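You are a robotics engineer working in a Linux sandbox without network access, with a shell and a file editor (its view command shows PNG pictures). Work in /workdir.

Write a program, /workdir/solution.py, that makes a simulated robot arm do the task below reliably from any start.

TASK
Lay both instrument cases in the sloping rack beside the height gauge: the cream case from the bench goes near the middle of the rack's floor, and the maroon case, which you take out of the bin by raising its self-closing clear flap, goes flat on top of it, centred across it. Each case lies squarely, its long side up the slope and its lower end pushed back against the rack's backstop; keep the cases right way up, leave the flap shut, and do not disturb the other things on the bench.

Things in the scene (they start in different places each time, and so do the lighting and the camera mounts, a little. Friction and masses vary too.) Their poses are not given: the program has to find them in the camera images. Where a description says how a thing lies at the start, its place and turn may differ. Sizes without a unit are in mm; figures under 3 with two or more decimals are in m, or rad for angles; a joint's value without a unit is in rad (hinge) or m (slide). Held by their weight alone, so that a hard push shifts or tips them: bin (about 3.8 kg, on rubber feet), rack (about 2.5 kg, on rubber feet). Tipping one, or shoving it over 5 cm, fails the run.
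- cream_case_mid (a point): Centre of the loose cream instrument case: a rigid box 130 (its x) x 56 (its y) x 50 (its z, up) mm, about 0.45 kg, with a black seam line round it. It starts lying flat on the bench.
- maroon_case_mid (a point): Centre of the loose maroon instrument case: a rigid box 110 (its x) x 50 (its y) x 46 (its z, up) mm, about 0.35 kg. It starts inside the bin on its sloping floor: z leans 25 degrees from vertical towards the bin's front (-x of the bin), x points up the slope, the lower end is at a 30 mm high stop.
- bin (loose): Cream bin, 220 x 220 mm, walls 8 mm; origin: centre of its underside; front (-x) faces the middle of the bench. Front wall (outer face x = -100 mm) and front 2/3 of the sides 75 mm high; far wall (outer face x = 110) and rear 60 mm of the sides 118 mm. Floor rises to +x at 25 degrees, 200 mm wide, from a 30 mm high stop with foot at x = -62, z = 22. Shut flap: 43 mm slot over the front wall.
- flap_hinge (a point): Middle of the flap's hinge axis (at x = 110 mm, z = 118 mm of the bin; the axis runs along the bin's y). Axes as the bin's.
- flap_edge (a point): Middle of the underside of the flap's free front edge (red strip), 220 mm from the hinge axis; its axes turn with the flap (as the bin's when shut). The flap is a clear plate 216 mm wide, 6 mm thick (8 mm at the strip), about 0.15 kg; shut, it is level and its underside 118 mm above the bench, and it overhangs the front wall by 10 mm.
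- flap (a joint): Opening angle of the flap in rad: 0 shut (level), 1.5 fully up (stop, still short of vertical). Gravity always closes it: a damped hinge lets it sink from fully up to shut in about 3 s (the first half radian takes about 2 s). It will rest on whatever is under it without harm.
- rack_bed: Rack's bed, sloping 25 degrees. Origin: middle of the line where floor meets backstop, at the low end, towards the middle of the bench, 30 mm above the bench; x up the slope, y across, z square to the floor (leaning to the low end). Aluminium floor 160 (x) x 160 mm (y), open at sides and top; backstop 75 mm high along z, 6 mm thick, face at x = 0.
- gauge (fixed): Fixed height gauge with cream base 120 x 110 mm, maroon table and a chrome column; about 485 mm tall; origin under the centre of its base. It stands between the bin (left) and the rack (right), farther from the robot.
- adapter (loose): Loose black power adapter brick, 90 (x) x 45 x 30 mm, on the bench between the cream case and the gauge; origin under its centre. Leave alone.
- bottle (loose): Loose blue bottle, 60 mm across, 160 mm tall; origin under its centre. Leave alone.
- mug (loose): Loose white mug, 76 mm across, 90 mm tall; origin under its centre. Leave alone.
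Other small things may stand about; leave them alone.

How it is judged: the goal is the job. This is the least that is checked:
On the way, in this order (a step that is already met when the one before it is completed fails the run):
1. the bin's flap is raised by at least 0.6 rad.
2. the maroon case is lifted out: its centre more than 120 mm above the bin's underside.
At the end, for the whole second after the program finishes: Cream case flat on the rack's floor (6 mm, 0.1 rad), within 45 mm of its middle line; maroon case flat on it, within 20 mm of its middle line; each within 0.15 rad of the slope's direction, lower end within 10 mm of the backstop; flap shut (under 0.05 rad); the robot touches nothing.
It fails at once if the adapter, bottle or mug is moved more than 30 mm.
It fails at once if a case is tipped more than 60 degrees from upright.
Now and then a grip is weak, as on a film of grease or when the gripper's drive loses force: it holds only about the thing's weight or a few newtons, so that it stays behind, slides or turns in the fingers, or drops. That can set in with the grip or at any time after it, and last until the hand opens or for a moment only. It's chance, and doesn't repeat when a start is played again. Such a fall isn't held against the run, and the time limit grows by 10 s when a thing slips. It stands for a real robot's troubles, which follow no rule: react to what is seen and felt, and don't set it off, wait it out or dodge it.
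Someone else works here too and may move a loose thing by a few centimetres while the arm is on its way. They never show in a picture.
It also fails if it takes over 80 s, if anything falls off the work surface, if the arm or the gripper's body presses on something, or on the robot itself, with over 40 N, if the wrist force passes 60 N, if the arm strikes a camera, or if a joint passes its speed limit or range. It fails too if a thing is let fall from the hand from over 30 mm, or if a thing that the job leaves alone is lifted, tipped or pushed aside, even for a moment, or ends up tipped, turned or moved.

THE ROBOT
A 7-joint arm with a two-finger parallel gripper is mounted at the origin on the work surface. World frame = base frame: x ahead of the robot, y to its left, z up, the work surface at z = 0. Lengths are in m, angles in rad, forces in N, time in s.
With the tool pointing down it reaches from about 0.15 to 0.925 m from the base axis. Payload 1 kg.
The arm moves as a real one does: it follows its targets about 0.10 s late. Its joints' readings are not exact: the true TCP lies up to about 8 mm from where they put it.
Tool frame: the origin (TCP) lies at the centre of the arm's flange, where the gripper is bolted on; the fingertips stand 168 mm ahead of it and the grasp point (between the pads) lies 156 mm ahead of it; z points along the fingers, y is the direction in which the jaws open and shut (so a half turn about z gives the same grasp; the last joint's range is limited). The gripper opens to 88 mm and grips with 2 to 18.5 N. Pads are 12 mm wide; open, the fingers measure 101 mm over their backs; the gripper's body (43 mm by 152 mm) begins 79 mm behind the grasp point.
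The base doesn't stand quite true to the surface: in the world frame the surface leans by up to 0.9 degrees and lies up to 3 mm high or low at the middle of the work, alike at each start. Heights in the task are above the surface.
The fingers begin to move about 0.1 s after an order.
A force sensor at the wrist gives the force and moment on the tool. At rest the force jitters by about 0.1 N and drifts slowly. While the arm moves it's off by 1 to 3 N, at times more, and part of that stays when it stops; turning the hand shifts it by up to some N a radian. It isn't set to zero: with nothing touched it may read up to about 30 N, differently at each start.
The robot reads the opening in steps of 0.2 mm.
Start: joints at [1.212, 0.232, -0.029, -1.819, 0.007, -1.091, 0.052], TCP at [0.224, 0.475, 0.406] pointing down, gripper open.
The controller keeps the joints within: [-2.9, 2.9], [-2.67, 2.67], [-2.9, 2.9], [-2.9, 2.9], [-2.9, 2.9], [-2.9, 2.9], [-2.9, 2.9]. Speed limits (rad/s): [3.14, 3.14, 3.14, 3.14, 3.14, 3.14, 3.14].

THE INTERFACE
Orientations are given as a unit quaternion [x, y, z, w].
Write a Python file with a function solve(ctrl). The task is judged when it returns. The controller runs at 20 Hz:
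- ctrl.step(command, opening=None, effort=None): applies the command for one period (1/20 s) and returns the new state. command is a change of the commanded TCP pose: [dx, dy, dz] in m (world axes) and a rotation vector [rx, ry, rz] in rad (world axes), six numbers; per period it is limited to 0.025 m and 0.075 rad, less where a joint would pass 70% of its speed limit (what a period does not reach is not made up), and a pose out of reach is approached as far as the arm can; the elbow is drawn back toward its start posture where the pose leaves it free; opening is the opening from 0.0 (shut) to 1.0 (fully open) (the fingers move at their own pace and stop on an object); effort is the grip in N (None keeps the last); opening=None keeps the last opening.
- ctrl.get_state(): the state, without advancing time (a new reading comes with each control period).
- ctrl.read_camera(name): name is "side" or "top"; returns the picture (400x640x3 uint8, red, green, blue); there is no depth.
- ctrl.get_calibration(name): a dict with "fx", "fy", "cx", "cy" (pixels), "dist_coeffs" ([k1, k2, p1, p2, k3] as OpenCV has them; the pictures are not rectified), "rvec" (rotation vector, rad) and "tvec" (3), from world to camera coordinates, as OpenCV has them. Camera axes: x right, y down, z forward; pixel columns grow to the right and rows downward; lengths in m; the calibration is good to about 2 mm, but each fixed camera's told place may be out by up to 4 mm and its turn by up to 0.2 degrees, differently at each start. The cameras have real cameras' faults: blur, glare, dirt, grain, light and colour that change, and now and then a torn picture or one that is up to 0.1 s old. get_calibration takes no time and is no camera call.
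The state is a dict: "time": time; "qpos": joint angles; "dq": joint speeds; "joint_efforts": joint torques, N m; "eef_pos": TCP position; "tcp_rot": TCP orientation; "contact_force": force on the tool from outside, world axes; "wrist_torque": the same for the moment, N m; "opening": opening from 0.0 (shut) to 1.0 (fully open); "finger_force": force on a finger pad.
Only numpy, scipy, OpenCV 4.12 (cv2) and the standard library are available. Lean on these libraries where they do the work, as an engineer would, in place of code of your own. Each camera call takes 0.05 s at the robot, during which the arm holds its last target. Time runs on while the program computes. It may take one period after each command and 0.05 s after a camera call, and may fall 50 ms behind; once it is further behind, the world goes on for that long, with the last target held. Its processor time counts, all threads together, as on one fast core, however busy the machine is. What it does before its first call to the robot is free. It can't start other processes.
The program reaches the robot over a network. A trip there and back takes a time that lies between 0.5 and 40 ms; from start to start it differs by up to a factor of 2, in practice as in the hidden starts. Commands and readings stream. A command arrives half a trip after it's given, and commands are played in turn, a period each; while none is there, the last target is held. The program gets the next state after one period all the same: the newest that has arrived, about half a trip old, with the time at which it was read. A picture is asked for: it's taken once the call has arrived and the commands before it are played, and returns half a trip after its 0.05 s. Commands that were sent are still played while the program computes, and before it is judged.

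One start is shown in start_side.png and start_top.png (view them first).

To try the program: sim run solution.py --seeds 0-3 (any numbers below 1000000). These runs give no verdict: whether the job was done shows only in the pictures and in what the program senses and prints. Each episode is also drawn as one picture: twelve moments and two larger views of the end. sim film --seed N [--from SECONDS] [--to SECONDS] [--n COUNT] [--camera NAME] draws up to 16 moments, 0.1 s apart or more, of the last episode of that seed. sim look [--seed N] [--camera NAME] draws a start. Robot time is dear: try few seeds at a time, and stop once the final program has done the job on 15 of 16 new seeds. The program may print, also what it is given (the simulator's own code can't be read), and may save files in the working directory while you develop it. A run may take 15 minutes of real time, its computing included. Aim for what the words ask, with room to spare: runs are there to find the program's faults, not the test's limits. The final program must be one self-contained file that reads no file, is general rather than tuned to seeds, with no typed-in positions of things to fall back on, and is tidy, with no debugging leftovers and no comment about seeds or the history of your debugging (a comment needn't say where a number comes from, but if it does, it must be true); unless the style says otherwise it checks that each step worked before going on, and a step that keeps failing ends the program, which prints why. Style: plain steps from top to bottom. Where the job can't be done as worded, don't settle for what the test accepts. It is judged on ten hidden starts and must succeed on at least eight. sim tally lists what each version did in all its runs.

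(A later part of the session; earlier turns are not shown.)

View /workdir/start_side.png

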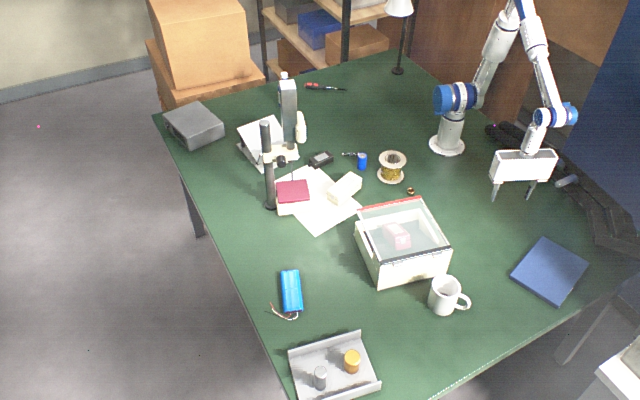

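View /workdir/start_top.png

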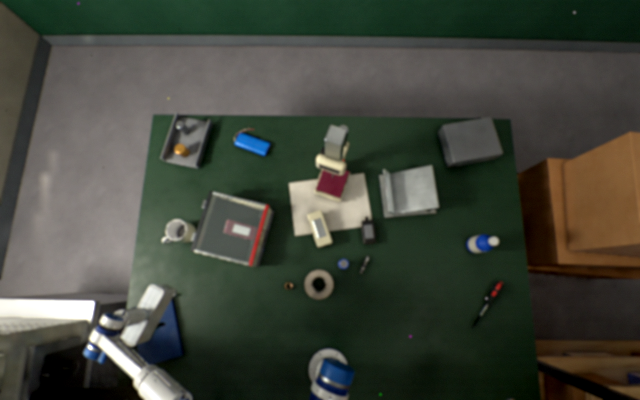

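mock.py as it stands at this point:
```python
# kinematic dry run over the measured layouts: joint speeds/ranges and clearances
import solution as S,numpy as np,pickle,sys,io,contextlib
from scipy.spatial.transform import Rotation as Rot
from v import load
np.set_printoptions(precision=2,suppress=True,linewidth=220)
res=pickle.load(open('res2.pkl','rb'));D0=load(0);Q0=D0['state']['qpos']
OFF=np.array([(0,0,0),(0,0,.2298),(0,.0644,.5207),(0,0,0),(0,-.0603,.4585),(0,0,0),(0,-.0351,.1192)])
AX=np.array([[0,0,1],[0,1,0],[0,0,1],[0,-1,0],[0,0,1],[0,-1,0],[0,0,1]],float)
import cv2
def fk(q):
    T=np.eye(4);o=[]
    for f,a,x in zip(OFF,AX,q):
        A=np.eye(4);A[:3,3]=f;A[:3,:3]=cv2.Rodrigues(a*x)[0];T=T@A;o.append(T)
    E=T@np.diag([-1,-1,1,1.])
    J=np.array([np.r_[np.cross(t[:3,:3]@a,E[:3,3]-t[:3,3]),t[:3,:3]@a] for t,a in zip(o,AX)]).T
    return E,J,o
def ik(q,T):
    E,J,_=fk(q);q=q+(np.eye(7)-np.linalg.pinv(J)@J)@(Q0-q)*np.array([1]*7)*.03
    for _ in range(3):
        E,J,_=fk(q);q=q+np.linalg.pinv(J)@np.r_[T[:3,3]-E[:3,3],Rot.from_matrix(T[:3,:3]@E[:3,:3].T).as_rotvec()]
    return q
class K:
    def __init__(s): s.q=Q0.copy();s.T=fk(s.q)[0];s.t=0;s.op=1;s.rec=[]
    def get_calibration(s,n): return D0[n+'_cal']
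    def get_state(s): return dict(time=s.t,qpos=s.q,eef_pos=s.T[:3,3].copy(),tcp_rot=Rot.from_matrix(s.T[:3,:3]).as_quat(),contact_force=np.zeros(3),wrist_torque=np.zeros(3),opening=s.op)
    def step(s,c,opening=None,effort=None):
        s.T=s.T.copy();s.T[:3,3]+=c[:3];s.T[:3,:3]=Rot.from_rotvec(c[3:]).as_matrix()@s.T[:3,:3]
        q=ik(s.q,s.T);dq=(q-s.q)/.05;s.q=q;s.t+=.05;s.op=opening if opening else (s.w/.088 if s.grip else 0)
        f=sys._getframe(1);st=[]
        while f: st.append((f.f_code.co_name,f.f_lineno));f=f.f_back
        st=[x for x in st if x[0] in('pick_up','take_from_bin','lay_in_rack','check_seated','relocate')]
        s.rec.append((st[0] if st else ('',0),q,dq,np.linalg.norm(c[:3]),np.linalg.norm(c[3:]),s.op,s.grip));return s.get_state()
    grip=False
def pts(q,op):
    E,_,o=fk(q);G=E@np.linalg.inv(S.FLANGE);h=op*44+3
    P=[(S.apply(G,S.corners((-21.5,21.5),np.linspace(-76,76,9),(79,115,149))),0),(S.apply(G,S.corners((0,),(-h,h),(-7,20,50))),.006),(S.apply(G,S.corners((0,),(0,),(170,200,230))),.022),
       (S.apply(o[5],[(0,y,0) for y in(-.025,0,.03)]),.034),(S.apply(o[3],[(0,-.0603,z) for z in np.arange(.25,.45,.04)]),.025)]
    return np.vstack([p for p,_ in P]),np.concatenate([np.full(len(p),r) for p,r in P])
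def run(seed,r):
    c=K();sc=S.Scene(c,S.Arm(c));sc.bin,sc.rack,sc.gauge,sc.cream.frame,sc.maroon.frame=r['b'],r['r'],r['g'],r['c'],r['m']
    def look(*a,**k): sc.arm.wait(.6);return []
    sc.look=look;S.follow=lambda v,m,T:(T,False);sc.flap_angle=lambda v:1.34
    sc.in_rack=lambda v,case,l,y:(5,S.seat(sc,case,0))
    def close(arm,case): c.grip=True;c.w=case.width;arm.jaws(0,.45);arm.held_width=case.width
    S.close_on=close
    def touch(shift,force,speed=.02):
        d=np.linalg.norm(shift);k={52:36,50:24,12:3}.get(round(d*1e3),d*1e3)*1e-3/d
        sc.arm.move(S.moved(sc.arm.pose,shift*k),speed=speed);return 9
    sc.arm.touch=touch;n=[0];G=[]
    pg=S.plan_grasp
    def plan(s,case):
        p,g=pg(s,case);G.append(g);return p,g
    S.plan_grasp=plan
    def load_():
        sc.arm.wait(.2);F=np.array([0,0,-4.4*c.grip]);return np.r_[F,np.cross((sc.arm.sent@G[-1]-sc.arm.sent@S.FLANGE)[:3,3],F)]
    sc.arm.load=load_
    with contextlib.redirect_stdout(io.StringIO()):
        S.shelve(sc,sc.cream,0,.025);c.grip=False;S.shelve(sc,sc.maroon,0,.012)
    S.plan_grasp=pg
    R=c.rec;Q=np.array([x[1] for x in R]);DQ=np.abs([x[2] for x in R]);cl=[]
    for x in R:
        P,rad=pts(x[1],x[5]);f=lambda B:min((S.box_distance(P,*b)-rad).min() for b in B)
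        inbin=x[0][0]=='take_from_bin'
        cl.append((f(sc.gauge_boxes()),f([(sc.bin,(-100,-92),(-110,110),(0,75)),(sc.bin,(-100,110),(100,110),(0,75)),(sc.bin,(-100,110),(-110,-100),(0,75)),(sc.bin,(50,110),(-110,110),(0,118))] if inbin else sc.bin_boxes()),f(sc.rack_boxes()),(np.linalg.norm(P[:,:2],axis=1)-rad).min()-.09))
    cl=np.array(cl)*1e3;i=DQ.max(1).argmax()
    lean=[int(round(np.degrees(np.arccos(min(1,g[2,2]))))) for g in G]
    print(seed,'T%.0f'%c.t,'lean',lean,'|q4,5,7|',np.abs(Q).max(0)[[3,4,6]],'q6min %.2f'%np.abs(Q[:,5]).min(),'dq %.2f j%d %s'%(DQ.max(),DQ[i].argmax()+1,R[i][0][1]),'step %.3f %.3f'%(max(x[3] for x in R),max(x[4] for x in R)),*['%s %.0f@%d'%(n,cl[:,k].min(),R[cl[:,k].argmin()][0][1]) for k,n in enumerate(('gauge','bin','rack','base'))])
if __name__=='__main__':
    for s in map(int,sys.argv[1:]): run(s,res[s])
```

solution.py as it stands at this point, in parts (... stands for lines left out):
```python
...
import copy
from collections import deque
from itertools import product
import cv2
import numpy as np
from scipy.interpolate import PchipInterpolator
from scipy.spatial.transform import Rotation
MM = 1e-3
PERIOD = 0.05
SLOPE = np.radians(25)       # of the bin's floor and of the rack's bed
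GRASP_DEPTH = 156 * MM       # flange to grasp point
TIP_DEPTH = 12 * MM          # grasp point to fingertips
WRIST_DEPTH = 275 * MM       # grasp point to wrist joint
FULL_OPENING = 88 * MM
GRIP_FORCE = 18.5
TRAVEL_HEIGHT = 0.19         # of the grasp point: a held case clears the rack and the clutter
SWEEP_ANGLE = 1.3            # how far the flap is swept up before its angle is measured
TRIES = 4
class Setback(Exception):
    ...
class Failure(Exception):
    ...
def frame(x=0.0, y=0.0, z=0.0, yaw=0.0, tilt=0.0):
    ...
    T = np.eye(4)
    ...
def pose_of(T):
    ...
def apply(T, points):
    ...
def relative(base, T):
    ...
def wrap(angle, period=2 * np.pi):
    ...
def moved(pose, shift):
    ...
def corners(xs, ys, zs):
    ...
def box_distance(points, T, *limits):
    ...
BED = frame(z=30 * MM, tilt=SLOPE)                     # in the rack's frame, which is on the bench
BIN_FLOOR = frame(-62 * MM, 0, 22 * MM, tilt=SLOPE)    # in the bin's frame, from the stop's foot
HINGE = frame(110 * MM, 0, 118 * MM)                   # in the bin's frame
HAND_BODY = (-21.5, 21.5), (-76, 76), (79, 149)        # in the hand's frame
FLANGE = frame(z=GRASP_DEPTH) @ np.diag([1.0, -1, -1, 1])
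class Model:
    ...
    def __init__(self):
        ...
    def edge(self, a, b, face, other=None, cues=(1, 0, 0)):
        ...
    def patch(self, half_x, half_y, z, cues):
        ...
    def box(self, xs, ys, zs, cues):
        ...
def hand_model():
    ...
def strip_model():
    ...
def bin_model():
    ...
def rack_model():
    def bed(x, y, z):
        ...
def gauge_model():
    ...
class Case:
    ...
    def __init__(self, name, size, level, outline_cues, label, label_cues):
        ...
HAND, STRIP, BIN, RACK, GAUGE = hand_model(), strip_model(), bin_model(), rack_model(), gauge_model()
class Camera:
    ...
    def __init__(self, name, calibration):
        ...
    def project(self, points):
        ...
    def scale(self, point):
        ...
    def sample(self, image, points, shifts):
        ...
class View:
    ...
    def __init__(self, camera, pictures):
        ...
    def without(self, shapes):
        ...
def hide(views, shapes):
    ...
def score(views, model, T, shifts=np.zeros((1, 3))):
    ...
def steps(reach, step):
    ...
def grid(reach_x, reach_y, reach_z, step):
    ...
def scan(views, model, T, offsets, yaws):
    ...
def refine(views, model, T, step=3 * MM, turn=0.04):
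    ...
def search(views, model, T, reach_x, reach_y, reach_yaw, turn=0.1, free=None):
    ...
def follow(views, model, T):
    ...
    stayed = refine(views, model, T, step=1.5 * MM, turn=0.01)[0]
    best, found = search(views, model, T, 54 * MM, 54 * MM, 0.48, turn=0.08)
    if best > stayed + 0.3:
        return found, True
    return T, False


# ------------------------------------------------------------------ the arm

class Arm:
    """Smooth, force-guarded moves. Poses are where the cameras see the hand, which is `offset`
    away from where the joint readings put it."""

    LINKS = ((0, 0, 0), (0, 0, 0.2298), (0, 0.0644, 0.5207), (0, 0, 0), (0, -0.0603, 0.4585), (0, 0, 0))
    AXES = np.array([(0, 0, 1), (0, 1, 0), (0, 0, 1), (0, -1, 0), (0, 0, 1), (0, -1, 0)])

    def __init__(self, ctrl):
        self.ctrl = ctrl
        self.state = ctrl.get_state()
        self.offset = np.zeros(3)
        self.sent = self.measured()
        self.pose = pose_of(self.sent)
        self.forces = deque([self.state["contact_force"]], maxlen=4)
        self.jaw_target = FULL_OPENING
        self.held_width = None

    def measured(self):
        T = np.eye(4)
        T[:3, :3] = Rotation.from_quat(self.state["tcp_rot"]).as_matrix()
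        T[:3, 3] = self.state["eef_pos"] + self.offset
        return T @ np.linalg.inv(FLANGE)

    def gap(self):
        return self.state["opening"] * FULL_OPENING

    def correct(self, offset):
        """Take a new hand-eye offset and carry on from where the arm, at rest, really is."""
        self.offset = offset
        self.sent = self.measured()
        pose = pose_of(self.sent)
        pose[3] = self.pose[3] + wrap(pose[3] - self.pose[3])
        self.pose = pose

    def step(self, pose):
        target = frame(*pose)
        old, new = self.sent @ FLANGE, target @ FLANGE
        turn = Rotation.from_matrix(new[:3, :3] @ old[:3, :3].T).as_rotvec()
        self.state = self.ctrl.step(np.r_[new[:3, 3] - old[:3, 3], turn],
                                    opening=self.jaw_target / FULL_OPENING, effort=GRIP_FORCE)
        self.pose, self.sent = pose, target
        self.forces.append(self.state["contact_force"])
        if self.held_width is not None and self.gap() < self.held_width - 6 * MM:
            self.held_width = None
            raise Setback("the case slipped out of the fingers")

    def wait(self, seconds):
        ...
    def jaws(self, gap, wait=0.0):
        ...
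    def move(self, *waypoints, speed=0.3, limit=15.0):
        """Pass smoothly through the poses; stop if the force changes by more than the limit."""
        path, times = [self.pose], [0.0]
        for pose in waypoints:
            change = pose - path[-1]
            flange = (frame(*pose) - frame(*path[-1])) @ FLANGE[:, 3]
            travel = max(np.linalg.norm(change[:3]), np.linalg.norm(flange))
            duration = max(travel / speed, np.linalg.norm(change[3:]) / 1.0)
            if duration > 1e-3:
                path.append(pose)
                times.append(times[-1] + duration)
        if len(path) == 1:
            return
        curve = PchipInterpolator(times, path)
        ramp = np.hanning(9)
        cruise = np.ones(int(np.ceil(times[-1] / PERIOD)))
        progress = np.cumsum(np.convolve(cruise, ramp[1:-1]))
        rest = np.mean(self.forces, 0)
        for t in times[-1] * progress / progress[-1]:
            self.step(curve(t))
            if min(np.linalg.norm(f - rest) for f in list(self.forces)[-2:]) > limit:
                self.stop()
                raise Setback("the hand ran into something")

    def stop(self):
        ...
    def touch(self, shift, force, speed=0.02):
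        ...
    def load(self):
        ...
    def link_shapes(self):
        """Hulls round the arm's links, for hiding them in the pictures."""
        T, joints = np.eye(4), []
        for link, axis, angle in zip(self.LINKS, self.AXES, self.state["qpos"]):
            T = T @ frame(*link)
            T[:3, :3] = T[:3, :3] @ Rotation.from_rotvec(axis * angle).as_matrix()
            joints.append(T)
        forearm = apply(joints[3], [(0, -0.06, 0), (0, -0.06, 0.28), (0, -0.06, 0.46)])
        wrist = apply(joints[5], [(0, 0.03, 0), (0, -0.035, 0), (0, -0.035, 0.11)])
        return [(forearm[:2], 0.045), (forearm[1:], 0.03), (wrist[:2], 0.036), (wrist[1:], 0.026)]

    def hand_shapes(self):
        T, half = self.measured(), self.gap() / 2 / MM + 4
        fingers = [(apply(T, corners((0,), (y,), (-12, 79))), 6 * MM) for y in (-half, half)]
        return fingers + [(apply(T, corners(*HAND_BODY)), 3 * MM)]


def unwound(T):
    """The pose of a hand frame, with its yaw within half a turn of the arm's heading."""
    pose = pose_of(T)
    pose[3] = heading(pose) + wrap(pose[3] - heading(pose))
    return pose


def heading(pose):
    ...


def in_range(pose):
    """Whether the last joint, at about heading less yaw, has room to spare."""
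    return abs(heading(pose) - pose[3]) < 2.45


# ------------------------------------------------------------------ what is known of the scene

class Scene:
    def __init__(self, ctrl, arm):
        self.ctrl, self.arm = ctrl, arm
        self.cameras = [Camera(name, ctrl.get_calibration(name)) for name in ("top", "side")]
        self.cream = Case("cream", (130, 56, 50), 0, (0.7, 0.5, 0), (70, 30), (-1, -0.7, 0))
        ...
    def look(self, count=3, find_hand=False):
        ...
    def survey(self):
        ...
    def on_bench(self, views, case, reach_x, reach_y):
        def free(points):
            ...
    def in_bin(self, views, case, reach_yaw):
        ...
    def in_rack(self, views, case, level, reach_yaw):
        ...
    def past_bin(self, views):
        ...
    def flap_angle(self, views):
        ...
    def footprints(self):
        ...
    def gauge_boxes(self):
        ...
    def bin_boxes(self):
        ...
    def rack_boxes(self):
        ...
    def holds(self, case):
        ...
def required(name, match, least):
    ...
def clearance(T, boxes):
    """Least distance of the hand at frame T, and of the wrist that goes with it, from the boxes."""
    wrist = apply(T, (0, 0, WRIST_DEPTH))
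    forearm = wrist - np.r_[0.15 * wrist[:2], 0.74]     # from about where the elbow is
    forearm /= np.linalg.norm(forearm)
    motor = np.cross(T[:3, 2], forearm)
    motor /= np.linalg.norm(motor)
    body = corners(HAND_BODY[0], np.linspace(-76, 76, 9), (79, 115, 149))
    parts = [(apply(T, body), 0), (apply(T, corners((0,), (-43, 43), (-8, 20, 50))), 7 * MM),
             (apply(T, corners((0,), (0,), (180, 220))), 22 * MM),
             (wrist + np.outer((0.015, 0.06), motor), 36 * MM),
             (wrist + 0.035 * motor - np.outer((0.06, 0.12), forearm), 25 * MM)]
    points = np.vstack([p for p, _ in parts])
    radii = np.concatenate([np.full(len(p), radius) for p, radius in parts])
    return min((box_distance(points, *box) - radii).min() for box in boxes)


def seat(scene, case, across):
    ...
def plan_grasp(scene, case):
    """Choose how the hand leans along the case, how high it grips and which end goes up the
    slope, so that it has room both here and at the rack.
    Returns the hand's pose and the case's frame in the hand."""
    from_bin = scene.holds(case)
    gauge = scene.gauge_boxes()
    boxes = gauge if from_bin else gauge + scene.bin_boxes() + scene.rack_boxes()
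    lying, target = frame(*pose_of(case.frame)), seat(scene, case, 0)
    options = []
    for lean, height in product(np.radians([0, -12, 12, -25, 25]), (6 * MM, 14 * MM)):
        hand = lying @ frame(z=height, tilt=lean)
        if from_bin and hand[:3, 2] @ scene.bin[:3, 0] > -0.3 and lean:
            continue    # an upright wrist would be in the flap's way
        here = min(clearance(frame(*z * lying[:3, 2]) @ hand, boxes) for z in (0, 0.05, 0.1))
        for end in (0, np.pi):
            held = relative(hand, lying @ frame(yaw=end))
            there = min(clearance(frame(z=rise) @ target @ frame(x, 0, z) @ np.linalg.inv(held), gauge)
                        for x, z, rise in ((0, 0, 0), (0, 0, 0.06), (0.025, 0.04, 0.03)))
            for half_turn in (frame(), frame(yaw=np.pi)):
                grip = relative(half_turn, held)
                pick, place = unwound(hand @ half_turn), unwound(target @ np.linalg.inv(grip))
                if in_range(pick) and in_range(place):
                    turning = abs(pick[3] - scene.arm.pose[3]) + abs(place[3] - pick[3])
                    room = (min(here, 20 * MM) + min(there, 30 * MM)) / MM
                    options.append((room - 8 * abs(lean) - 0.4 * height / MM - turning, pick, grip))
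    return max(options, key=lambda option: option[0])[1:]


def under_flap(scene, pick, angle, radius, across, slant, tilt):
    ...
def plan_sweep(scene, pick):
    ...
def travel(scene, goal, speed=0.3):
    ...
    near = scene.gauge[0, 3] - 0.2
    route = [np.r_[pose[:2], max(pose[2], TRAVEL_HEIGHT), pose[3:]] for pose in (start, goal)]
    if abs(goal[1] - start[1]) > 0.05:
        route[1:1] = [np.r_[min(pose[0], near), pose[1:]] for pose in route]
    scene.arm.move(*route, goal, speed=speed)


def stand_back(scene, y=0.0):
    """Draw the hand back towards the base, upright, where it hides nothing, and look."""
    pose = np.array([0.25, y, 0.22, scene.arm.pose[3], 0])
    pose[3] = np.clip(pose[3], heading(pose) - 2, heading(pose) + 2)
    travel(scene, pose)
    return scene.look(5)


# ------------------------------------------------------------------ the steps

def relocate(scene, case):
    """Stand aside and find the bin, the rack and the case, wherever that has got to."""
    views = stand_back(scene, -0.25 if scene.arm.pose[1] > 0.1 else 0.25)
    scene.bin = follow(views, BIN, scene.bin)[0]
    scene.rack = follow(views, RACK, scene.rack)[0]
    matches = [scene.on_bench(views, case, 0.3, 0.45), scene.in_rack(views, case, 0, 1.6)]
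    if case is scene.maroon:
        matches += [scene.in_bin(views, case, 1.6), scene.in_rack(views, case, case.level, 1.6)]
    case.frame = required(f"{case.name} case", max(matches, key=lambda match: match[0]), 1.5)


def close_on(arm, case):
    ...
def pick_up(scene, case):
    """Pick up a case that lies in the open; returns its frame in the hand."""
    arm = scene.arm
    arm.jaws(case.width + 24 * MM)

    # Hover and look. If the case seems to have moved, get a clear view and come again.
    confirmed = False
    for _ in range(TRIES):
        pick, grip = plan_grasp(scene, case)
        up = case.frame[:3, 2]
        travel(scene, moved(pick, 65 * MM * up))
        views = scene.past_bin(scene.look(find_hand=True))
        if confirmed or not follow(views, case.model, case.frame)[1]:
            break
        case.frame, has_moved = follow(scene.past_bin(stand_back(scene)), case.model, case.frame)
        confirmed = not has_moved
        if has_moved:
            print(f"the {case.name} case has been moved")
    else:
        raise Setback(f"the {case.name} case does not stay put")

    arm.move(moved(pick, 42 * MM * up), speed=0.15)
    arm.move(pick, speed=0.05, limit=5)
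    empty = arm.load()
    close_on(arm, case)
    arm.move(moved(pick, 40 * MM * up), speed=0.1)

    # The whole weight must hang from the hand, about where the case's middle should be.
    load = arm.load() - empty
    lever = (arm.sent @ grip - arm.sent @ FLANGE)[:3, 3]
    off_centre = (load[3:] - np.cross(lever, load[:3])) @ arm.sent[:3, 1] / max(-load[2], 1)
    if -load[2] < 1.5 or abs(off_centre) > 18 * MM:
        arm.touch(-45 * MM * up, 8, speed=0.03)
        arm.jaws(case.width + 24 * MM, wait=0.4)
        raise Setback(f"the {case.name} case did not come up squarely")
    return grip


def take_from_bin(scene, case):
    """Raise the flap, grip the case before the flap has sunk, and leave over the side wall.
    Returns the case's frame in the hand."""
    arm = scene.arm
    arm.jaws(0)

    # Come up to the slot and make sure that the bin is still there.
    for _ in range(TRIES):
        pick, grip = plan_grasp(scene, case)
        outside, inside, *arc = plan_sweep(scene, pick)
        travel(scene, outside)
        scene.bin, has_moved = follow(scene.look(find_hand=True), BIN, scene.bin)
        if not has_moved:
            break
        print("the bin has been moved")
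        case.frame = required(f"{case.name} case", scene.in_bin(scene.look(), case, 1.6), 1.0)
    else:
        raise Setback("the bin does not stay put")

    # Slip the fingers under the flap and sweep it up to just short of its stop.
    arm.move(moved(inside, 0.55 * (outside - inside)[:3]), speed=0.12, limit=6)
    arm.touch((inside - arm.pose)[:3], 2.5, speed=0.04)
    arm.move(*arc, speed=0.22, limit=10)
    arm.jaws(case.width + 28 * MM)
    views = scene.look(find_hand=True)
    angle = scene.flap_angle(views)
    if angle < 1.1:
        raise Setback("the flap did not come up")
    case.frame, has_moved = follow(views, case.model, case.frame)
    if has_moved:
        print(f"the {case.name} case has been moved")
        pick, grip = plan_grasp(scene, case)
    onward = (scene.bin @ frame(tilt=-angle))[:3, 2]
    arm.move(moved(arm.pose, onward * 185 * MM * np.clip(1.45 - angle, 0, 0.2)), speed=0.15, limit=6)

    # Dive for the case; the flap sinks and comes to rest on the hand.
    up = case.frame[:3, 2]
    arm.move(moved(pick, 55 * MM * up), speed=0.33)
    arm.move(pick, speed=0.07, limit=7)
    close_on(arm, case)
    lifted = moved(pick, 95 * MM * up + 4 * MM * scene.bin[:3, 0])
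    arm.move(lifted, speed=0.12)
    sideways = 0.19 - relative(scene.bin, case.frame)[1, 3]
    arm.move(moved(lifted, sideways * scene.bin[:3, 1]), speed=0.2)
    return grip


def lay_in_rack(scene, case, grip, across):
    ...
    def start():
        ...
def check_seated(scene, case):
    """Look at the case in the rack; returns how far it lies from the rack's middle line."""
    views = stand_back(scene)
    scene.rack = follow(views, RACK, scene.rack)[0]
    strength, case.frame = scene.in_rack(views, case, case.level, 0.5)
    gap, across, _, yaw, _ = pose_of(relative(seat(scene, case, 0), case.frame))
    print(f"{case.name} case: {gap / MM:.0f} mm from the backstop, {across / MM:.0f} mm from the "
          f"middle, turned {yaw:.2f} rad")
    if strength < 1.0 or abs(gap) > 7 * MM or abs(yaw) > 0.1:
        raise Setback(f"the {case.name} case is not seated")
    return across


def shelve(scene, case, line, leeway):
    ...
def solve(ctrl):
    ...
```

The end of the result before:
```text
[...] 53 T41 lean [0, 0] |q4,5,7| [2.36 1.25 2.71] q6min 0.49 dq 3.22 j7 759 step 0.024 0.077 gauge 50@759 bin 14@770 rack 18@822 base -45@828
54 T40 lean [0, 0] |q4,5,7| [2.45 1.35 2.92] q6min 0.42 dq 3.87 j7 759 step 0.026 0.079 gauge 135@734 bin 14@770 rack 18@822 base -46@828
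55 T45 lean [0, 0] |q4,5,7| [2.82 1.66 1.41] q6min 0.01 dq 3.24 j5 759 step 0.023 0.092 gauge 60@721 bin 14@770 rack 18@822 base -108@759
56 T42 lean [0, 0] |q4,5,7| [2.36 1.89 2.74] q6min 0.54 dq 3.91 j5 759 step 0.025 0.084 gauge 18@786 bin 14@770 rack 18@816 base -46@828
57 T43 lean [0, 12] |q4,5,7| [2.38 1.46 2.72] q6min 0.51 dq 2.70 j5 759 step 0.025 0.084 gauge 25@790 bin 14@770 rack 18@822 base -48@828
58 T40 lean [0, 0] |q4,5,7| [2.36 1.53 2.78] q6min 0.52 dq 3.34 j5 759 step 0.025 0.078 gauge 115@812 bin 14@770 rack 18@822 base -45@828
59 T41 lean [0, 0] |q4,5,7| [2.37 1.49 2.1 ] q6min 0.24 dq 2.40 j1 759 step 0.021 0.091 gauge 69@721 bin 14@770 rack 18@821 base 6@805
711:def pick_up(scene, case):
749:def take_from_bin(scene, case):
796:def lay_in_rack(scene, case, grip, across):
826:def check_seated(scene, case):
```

```bash
cd /workdir; cat > ed.py <<'E'
s=open('solution.py').read()
def rep(a,b):
    global s
    assert s.count(a)==1,(s.count(a),a)
    s=s.replace(a,b)
def between(a,b,new):
    global s
    i=s.index(a);j=s.index(b,i) if b else len(s);s=s[:i]+new+s[j:]
def save(): open('solution.py','w').write(s)
E
python3 - <<'E'
from ed import *
between('    LINKS = (','    def __init__(self, ctrl):\n        self.ctrl = ctrl','')
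rep('''# ------------------------------------------------------------------ the arm
''','''# ------------------------------------------------------------------ the arm

SHOULDER_HEIGHT, UPPER_ARM, FOREARM = 0.2298, 0.5207, 0.4585
LINKS = [(0, 0, 0), (0, 0, SHOULDER_HEIGHT), (0, 0.0644, UPPER_ARM), (0, 0, 0),
         (0, -0.0603, FOREARM), (0, 0, 0), (0, -0.0351, 0.1192)]
AXES = np.array([(0, 0, 1), (0, 1, 0), (0, 0, 1), (0, -1, 0), (0, 0, 1), (0, -1, 0), (0, 0, 1)], float)


def joint_frames(angles):
    frames = [np.eye(4)]
    for link, axis, angle in zip(LINKS, AXES, angles):
        joint = np.eye(4)
        joint[:3, :3], joint[:3, 3] = cv2.Rodrigues(axis * angle)[0], link
        frames.append(frames[-1] @ joint)
    return frames[1:]


def wrist_of(T):
    """For a hand at frame T and the elbow up: the wrist joint's place, the forearm's direction,
    and the wrist joint's axis, along which its motor sticks out."""
    wrist = apply(T, (0, 0, WRIST_DEPTH))
    out, rise = np.linalg.norm(wrist[:2]), wrist[2] - SHOULDER_HEIGHT
    span = np.hypot(out, rise)
    bend = np.arccos(min(1, (span ** 2 + FOREARM ** 2 - UPPER_ARM ** 2) / (2 * span * FOREARM)))
    pitch = np.arctan2(rise, out) - bend
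    forearm = np.r_[wrist[:2] / out * np.cos(pitch), np.sin(pitch)]
    axis = np.cross(T[:3, 2], forearm)
    return wrist, forearm, axis / np.linalg.norm(axis)


def last_joint(T):
    x, y, _ = wrist_of(T)[2] @ T[:3, :3]
    return np.arctan2(-x, y)


def unwound(T):
    """The pose of a hand frame, with the yaw that the last joint reaches within its range."""
    pose = pose_of(T)
    rough = np.arctan2(pose[1], pose[0]) - last_joint(T)
    pose[3] = rough + wrap(pose[3] - rough)
    return pose

''')
between('def unwound(T):\n    """The pose of a hand frame, with its yaw within','# ------------------------------------------------------------------ what is known','')
between('    def step(self, pose):','        self.forces.append','''    def command(self, pose):
        old, new = self.sent @ FLANGE, frame(*pose) @ FLANGE
        turn = Rotation.from_matrix(new[:3, :3] @ old[:3, :3].T).as_rotvec()
        return np.r_[new[:3, 3] - old[:3, 3], turn]

    def strain(self, pose):
        """How large a step to the pose is, as a share of what the controller safely follows."""
        command, joints = self.command(pose), joint_frames(self.state["qpos"])
        axes = np.array([joint[:3, :3] @ axis for joint, axis in zip(joints, AXES)])
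        levers = np.array([joints[-1][:3, 3] - joint[:3, 3] for joint in joints])
        speeds = np.linalg.pinv(np.c_[np.cross(axes, levers), axes].T) @ command / PERIOD
        return max(np.abs(speeds).max() / 1.6, np.linalg.norm(command[:3]) / 0.022,
                   np.linalg.norm(command[3:]) / 0.068)

    def step(self, pose):
        self.state = self.ctrl.step(self.command(pose), opening=self.jaw_target / FULL_OPENING,
                                    effort=GRIP_FORCE)
        self.pose, self.sent = pose, frame(*pose)
''')
between('        curve = PchipInterpolator','            if min(np.linalg.norm(f - rest)','''        curve = PchipInterpolator(times, path)
        pace = np.convolve(np.ones(int(np.ceil(times[-1] / PERIOD))), np.hanning(9)[:-1])
        schedule = times[-1] * np.cumsum(pace) / pace.sum()

        def pose_at(tick):
            return curve(np.interp(tick, np.arange(len(schedule)), schedule))

        rest, tick = np.mean(self.forces, 0), 0.0
        while tick < len(schedule) - 1:
            tick += 1 / np.clip(self.strain(pose_at(tick + 1)), 1, 5)
            self.step(pose_at(tick))
''')
between('        T, joints = np.eye(4), []','        forearm = apply(joints[3]','        joints = joint_frames(self.state["qpos"])\n')
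between('    wrist = apply(T, (0, 0, WRIST_DEPTH))\n    forearm = wrist -','    body = corners(HAND','    wrist, forearm, motor = wrist_of(T)\n')
rep('''                pick, place = unwound(hand @ half_turn), unwound(target @ np.linalg.inv(grip))
                if in_range(pick) and in_range(place):
                    turning = abs(pick[3] - scene.arm.pose[3]) + abs(place[3] - pick[3])
                    room = (min(here, 20 * MM) + min(there, 30 * MM)) / MM
                    options.append((room - 8 * abs(lean) - 0.4 * height / MM - turning, pick, grip))
''','''                pick, place = hand @ half_turn, target @ np.linalg.inv(grip)
                now, first, then = scene.arm.state["qpos"][6], last_joint(pick), last_joint(place)
                # Reaching for the flap winds the last joint backwards, so that needs a head start.
                beyond = max(0, first - 2.5, (0 if from_bin else -2.5) - first, abs(then) - 2.5)
                turning = abs(first - now) + abs(then - first)
                room = (min(here, 20 * MM) + min(there, 30 * MM)) / MM
                merit = room - 8 * abs(lean) - 0.4 * height / MM - turning - 100 * beyond
                options.append((merit, unwound(pick), grip))
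''')
between('def stand_back','# ------------------------------------------------------------------ the steps','''def plan_exit(scene, lifted):
    """The pose at which a case lifted in the bin is out from under the flap: straight out over
    the front wall, or towards the robot if the gauge is in the way."""
    across = relative(scene.bin, frame(*lifted))[1, 3]
    options = []
    for angle in np.radians([1, 30, 60, 89]):
        distance = min(0.115 / np.cos(angle), (0.19 - across) / np.sin(angle))
        way = scene.bin[:3, :3] @ (-distance * np.cos(angle), distance * np.sin(angle), 0.01)
        room = min(clearance(frame(*moved(lifted, share * way)), scene.gauge_boxes()) for share in (0.5, 1))
        options.append((min(room, 45 * MM) - 0.001 * angle, moved(lifted, way)))
    return max(options, key=lambda option: option[0])[1]


def stand_back(scene, side):
    """Take the hand, upright, to the left or right of the base, out of the way, and look."""
    pose = np.array([0.33, 0.25 * side, 0.22, scene.arm.pose[3], 0])
    heading = np.arctan2(pose[1], pose[0])
    pose[3] = np.clip(pose[3], heading - 2.2, heading + 2.2)
    travel(scene, pose)
    return scene.look(5)


''')
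rep("stand_back(scene, -0.25 if scene.arm.pose[1] > 0.1 else 0.25)","stand_back(scene, RIGHT if scene.arm.pose[1] > -0.1 else LEFT)")
rep("        case.frame, has_moved = follow(scene.past_bin(stand_back(scene)), case.model, case.frame)","        views = scene.past_bin(stand_back(scene, RIGHT if case.frame[1, 3] > -0.1 else LEFT))\n        case.frame, has_moved = follow(views, case.model, case.frame)")
rep("    views = stand_back(scene)\n","    views = stand_back(scene, LEFT)\n")
rep("TRIES = 4","LEFT, RIGHT = 1, -1\nTRIES = 4")
between("    sideways = 0.19","    return grip\n\n\ndef lay_in","    arm.move(plan_exit(scene, lifted), speed=0.2)\n")
rep("and leave over the side wall.","and draw it out.")
save()
s=open('mock.py').read()
s=s.replace("(np.linalg.norm(P[:,:2],axis=1)-rad).min()-.09))","selfc(x[1],P,rad)))")
s=s.replace("def run(","""def selfc(q,P,rad):
    o=fk(q)[2];B=np.vstack([[(0,0,z) for z in(.03,.1,.17)],S.apply(o[1],[(0,y,0) for y in(-.04,0,.05)]),S.apply(o[1],[(0,.0644,z) for z in(.08,.16,.24,.32)])])
    return (np.linalg.norm(P[:,None]-B,axis=2)-rad[:,None]-.06).min()
def run(""")
open('mock.py','w').write(s)
E
export OMP_NUM_THREADS=1 OPENBLAS_NUM_THREADS=1; seq 0 59 | xargs -P4 -n15 python3 mock.py | sort -n; grep -n "^def pick_up\|^def take_from\|^def lay_in\|^def check" solution.py
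```

```text
0 T43 lean [0, 0] |q4,5,7| [2.29 1.72 2.17] q6min 0.44 dq 1.66 j1 807 step 0.022 0.068 gauge 88@784 bin 14@818 rack 18@868 base 116@768
1 T43 lean [0, 0] |q4,5,7| [2.23 1.2  1.69] q6min 0.64 dq 1.47 j7 807 step 0.022 0.068 gauge 34@819 bin 14@818 rack 20@782 base 127@875
2 T43 lean [0, 0] |q4,5,7| [2.25 1.84 2.22] q6min 0.51 dq 1.70 j1 807 step 0.022 0.068 gauge 169@852 bin 14@818 rack 18@869 base 123@817
3 T44 lean [0, 0] |q4,5,7| [2.23 1.54 2.03] q6min 0.61 dq 1.41 j7 852 step 0.022 0.068 gauge 10@870 bin 14@818 rack 18@869 base 128@875
4 T43 lean [0, 0] |q4,5,7| [2.24 1.77 2.16] q6min 0.56 dq 1.40 j7 807 step 0.022 0.068 gauge 33@768 bin 14@818 rack 18@869 base 125@817
5 T42 lean [0, 0] |q4,5,7| [2.12 1.41 1.84] q6min 0.67 dq 1.79 j1 807 step 0.022 0.068 gauge 105@852 bin 14@818 rack 18@868 base 147@819
6 T43 lean [0, 0] |q4,5,7| [2.13 1.35 1.78] q6min 0.53 dq 1.42 j7 807 step 0.022 0.069 gauge 66@819 bin 14@818 rack 18@869 base 146@784
7 T43 lean [0, 0] |q4,5,7| [2.25 1.54 2.02] q6min 0.33 dq 1.50 j7 807 step 0.022 0.068 gauge 120@807 bin 14@818 rack 18@869 base 124@869
8 T44 lean [0, 0] |q4,5,7| [2.17 1.45 1.66] q6min 0.56 dq 1.82 j1 807 step 0.022 0.068 gauge 33@870 bin 14@818 rack 18@868 base 138@807
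9 T40 lean [0, 0] |q4,5,7| [2.19 1.38 1.78] q6min 0.40 dq 1.73 j1 807 step 0.021 0.068 gauge 58@839 bin 14@818 rack 18@869 base 134@768
10 T46 lean [12, 0] |q4,5,7| [2.33 1.6  2.1 ] q6min 0.41 dq 1.49 j7 807 step 0.022 0.068 gauge -2@867 bin 14@818 rack 18@868 base 109@875
11 T45 lean [25, 25] |q4,5,7| [2.35 1.61 2.19] q6min 0.20 dq 1.69 j7 807 step 0.022 0.068 gauge 38@867 bin 9@783 rack 27@868 base 104@768
12 T42 lean [0, 0] |q4,5,7| [2.22 1.62 2.05] q6min 0.58 dq 1.81 j1 807 step 0.021 0.068 gauge 62@867 bin 14@818 rack 18@869 base 130@807
13 T41 lean [0, 0] |q4,5,7| [2.12 1.47 1.88] q6min 0.58 dq 1.77 j1 807 step 0.022 0.068 gauge 77@870 bin 14@818 rack 18@869 base 147@768
14 T47 lean [0, 0] |q4,5,7| [2.38 1.93 2.09] q6min 0.37 dq 1.50 j7 807 step 0.022 0.068 gauge 37@819 bin 14@818 rack 18@868 base 99@807
15 T41 lean [0, 0] |q4,5,7| [2.27 1.74 2.11] q6min 0.56 dq 1.78 j1 807 step 0.021 0.068 gauge 43@870 bin 14@818 rack 18@869 base 120@817
16 T43 lean [0, 0] |q4,5,7| [2.29 1.45 1.88] q6min 0.37 dq 1.56 j7 807 step 0.022 0.068 gauge 54@819 bin 14@818 rack 18@868 base 115@869
17 T43 lean [0, 0] |q4,5,7| [2.12 1.48 1.93] q6min 0.50 dq 1.55 j7 807 step 0.022 0.068 gauge 49@807 bin 14@818 rack 18@869 base 147@784
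18 T45 lean [0, 0] |q4,5,7| [2.28 1.52 1.88] q6min 0.47 dq 1.49 j7 807 step 0.022 0.068 gauge 32@768 bin 14@818 rack 18@869 base 118@875
19 T44 lean [0, 0] |q4,5,7| [2.27 1.56 2.04] q6min 0.38 dq 1.49 j7 807 step 0.022 0.069 gauge 60@807 bin 14@818 rack 18@869 base 120@869
20 T45 lean [0, 0] |q4,5,7| [2.27 1.49 2.07] q6min 0.35 dq 1.55 j7 807 step 0.022 0.068 gauge 65@768 bin 14@818 rack 18@863 base 119@768
21 T42 lean [12, 12] |q4,5,7| [2.15 1.47 1.94] q6min 0.78 dq 1.79 j1 807 step 0.022 0.068 gauge 30@867 bin 14@818 rack 18@869 base 142@819
22 T44 lean [25, 0] |q4,5,7| [2.25 1.61 2.43] q6min 0.37 dq 1.69 j7 768 step 0.022 0.068 gauge 80@819 bin 8@783 rack 19@869 base 123@781
23 T43 lean [0, 0] |q4,5,7| [2.22 1.61 2.13] q6min 0.59 dq 1.37 j7 807 step 0.022 0.068 gauge 65@768 bin 14@818 rack 13@781 base 128@768
24 T43 lean [0, 0] |q4,5,7| [2.28 1.52 2.09] q6min 0.60 dq 1.81 j1 807 step 0.022 0.068 gauge 35@781 bin 14@818 rack 18@869 base 118@768
25 T43 lean [0, 0] |q4,5,7| [2.27 1.53 2.27] q6min 0.42 dq 1.58 j7 807 step 0.022 0.069 gauge 152@852 bin 14@818 rack 18@868 base 120@818
26 T40 lean [0, 0] |q4,5,7| [2.05 1.29 1.76] q6min 0.55 dq 1.76 j1 807 step 0.022 0.068 gauge 50@839 bin 14@818 rack 18@869 base 160@781
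27 T43 lean [0, 0] |q4,5,7| [2.1  1.36 1.88] q6min 0.60 dq 1.30 j7 807 step 0.022 0.068 gauge 92@807 bin 14@818 rack 18@869 base 152@875
28 T43 lean [0, 0] |q4,5,7| [2.19 1.55 1.95] q6min 0.26 dq 1.79 j1 807 step 0.022 0.068 gauge 92@807 bin 14@818 rack 18@869 base 135@768
29 T44 lean [0, 0] |q4,5,7| [2.16 1.44 1.82] q6min 0.44 dq 1.46 j7 807 step 0.022 0.068 gauge 79@839 bin 14@818 rack 18@869 base 140@875
30 T43 lean [0, 12] |q4,5,7| [2.23 1.61 1.93] q6min 0.66 dq 1.77 j1 807 step 0.021 0.068 gauge 41@867 bin 14@818 rack 18@868 base 127@818
31 T42 lean [0, 0] |q4,5,7| [2.16 1.35 1.8 ] q6min 0.52 dq 1.86 j1 807 step 0.022 0.068 gauge 43@839 bin 14@818 rack 18@869 base 140@807
32 T43 lean [0, 0] |q4,5,7| [2.26 1.77 2.27] q6min 0.52 dq 1.51 j1 807 step 0.021 0.068 gauge 78@768 bin 14@818 rack 18@869 base 121@817
33 T41 lean [0, 0] |q4,5,7| [2.14 1.66 2.06] q6min 0.56 dq 1.75 j1 807 step 0.022 0.068 gauge 86@868 bin 14@818 rack 18@869 base 143@875
34 T42 lean [0, 0] |q4,5,7| [2.22 1.26 1.69] q6min 0.43 dq 1.73 j1 807 step 0.022 0.068 gauge 101@852 bin 14@818 rack 18@869 base 129@768
35 T42 lean [0, 0] |q4,5,7| [2.27 1.22 1.81] q6min 0.27 dq 1.79 j1 807 step 0.022 0.068 gauge 48@768 bin 14@818 rack 18@869 base 120@768
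36 T43 lean [0, 0] |q4,5,7| [2.25 1.37 1.82] q6min 0.45 dq 1.82 j1 807 step 0.022 0.068 gauge 44@852 bin 14@818 rack 18@869 base 124@768
37 T41 lean [0, 0] |q4,5,7| [2.1  1.52 1.99] q6min 0.61 dq 1.75 j1 807 step 0.021 0.068 gauge 109@868 bin 14@818 rack 18@869 base 150@875
38 T45 lean [0, 25] |q4,5,7| [2.26 1.44 2.08] q6min 0.59 dq 1.54 j7 875 step 0.022 0.068 gauge 33@859 bin 14@818 rack 18@869 base 121@875
39 T43 lean [0, 0] |q4,5,7| [2.26 1.66 2.2 ] q6min 0.45 dq 1.78 j1 807 step 0.022 0.068 gauge 69@852 bin 14@818 rack 18@869 base 122@768
40 T45 lean [0, 0] |q4,5,7| [2.22 1.71 2.23] q6min 0.49 dq 1.42 j7 807 step 0.022 0.068 gauge 103@852 bin 14@818 rack 18@863 base 128@817
41 T44 lean [0, 0] |q4,5,7| [2.27 1.26 1.68] q6min 0.58 dq 1.73 j1 807 step 0.022 0.068 gauge 75@819 bin 14@818 rack 18@869 base 120@768
42 T48 lean [0, 0] |q4,5,7| [2.45 2.19 1.82] q6min 0.47 dq 1.60 j5 819 step 0.022 0.068 gauge 5@838 bin 14@818 rack 18@869 base 86@807
43 T45 lean [0, 0] |q4,5,7| [2.21 1.35 1.93] q6min 0.47 dq 1.39 j7 807 step 0.022 0.068 gauge 56@807 bin 14@818 rack 18@869 base 131@784
44 T46 lean [25, 0] |q4,5,7| [2.34 1.39 1.68] q6min 0.37 dq 1.60 j7 768 step 0.021 0.068 gauge 33@867 bin 14@818 rack 19@868 base 107@784
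45 T41 lean [0, 0] |q4,5,7| [2.09 1.22 1.69] q6min 0.44 dq 1.77 j1 807 step 0.022 0.068 gauge 137@818 bin 14@818 rack 18@869 base 153@781
46 T43 lean [0, 0] |q4,5,7| [2.21 1.34 1.76] q6min 0.49 dq 1.79 j1 807 step 0.022 0.068 gauge 50@807 bin 14@818 rack 18@869 base 130@768
47 T42 lean [0, 0] |q4,5,7| [2.26 1.74 2.2 ] q6min 0.51 dq 1.53 j1 807 step 0.022 0.068 gauge 129@870 bin 14@818 rack 18@869 base 121@817
48 T42 lean [0, 0] |q4,5,7| [2.29 1.41 1.83] q6min 0.41 dq 1.79 j1 807 step 0.022 0.068 gauge 34@819 bin 14@818 rack 18@869 base 117@768
49 T43 lean [0, 0] |q4,5,7| [2.13 1.45 1.91] q6min 0.45 dq 1.59 j7 807 step 0.022 0.069 gauge 74@807 bin 14@818 rack 18@869 base 146@768
50 T43 lean [0, 0] |q4,5,7| [2.11 1.24 1.71] q6min 0.45 dq 1.77 j1 807 step 0.022 0.068 gauge 37@819 bin 14@818 rack 18@869 base 149@781
51 T40 lean [0, 0] |q4,5,7| [2.17 1.39 1.78] q6min 0.38 dq 1.81 j1 807 step 0.022 0.068 gauge 80@839 bin 14@818 rack 18@869 base 138@781
52 T43 lean [12, 0] |q4,5,7| [2.21 1.77 2.19] q6min 0.58 dq 1.35 j7 807 step 0.022 0.068 gauge 10@867 bin 14@818 rack 17@768 base 131@808
53 T42 lean [0, 0] |q4,5,7| [2.16 1.32 1.75] q6min 0.48 dq 1.75 j1 807 step 0.021 0.068 gauge 49@807 bin 14@818 rack 18@869 base 140@875
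54 T43 lean [0, 0] |q4,5,7| [2.27 1.39 1.95] q6min 0.42 dq 1.40 j7 807 step 0.022 0.068 gauge 135@783 bin 14@818 rack 18@869 base 119@818
55 T45 lean [0, 0] |q4,5,7| [2.31 1.71 2.19] q6min 0.34 dq 1.55 j7 807 step 0.022 0.068 gauge 60@768 bin 14@818 rack 18@869 base 113@875
56 T46 lean [0, 0] |q4,5,7| [2.27 1.86 1.74] q6min 0.54 dq 1.49 j7 807 step 0.022 0.068 gauge 17@834 bin 14@818 rack 18@869 base 119@807
57 T47 lean [0, 12] |q4,5,7| [2.28 1.48 2.15] q6min 0.51 dq 1.56 j7 875 step 0.022 0.068 gauge 24@835 bin 14@818 rack 18@863 base 117@875
58 T41 lean [0, 0] |q4,5,7| [2.16 1.55 1.95] q6min 0.59 dq 1.79 j1 807 step 0.020 0.068 gauge 83@868 bin 14@818 rack 18@869 base 139@818
59 T42 lean [0, 0] |q4,5,7| [2.29 1.49 2.03] q6min 0.24 dq 1.77 j1 807 step 0.022 0.068 gauge 69@768 bin 14@818 rack 18@869 base 115@768
758:def pick_up(scene, case):
797:def take_from_bin(scene, case):
843:def lay_in_rack(scene, case, grip, across):
873:def check_seated(scene, case):
```

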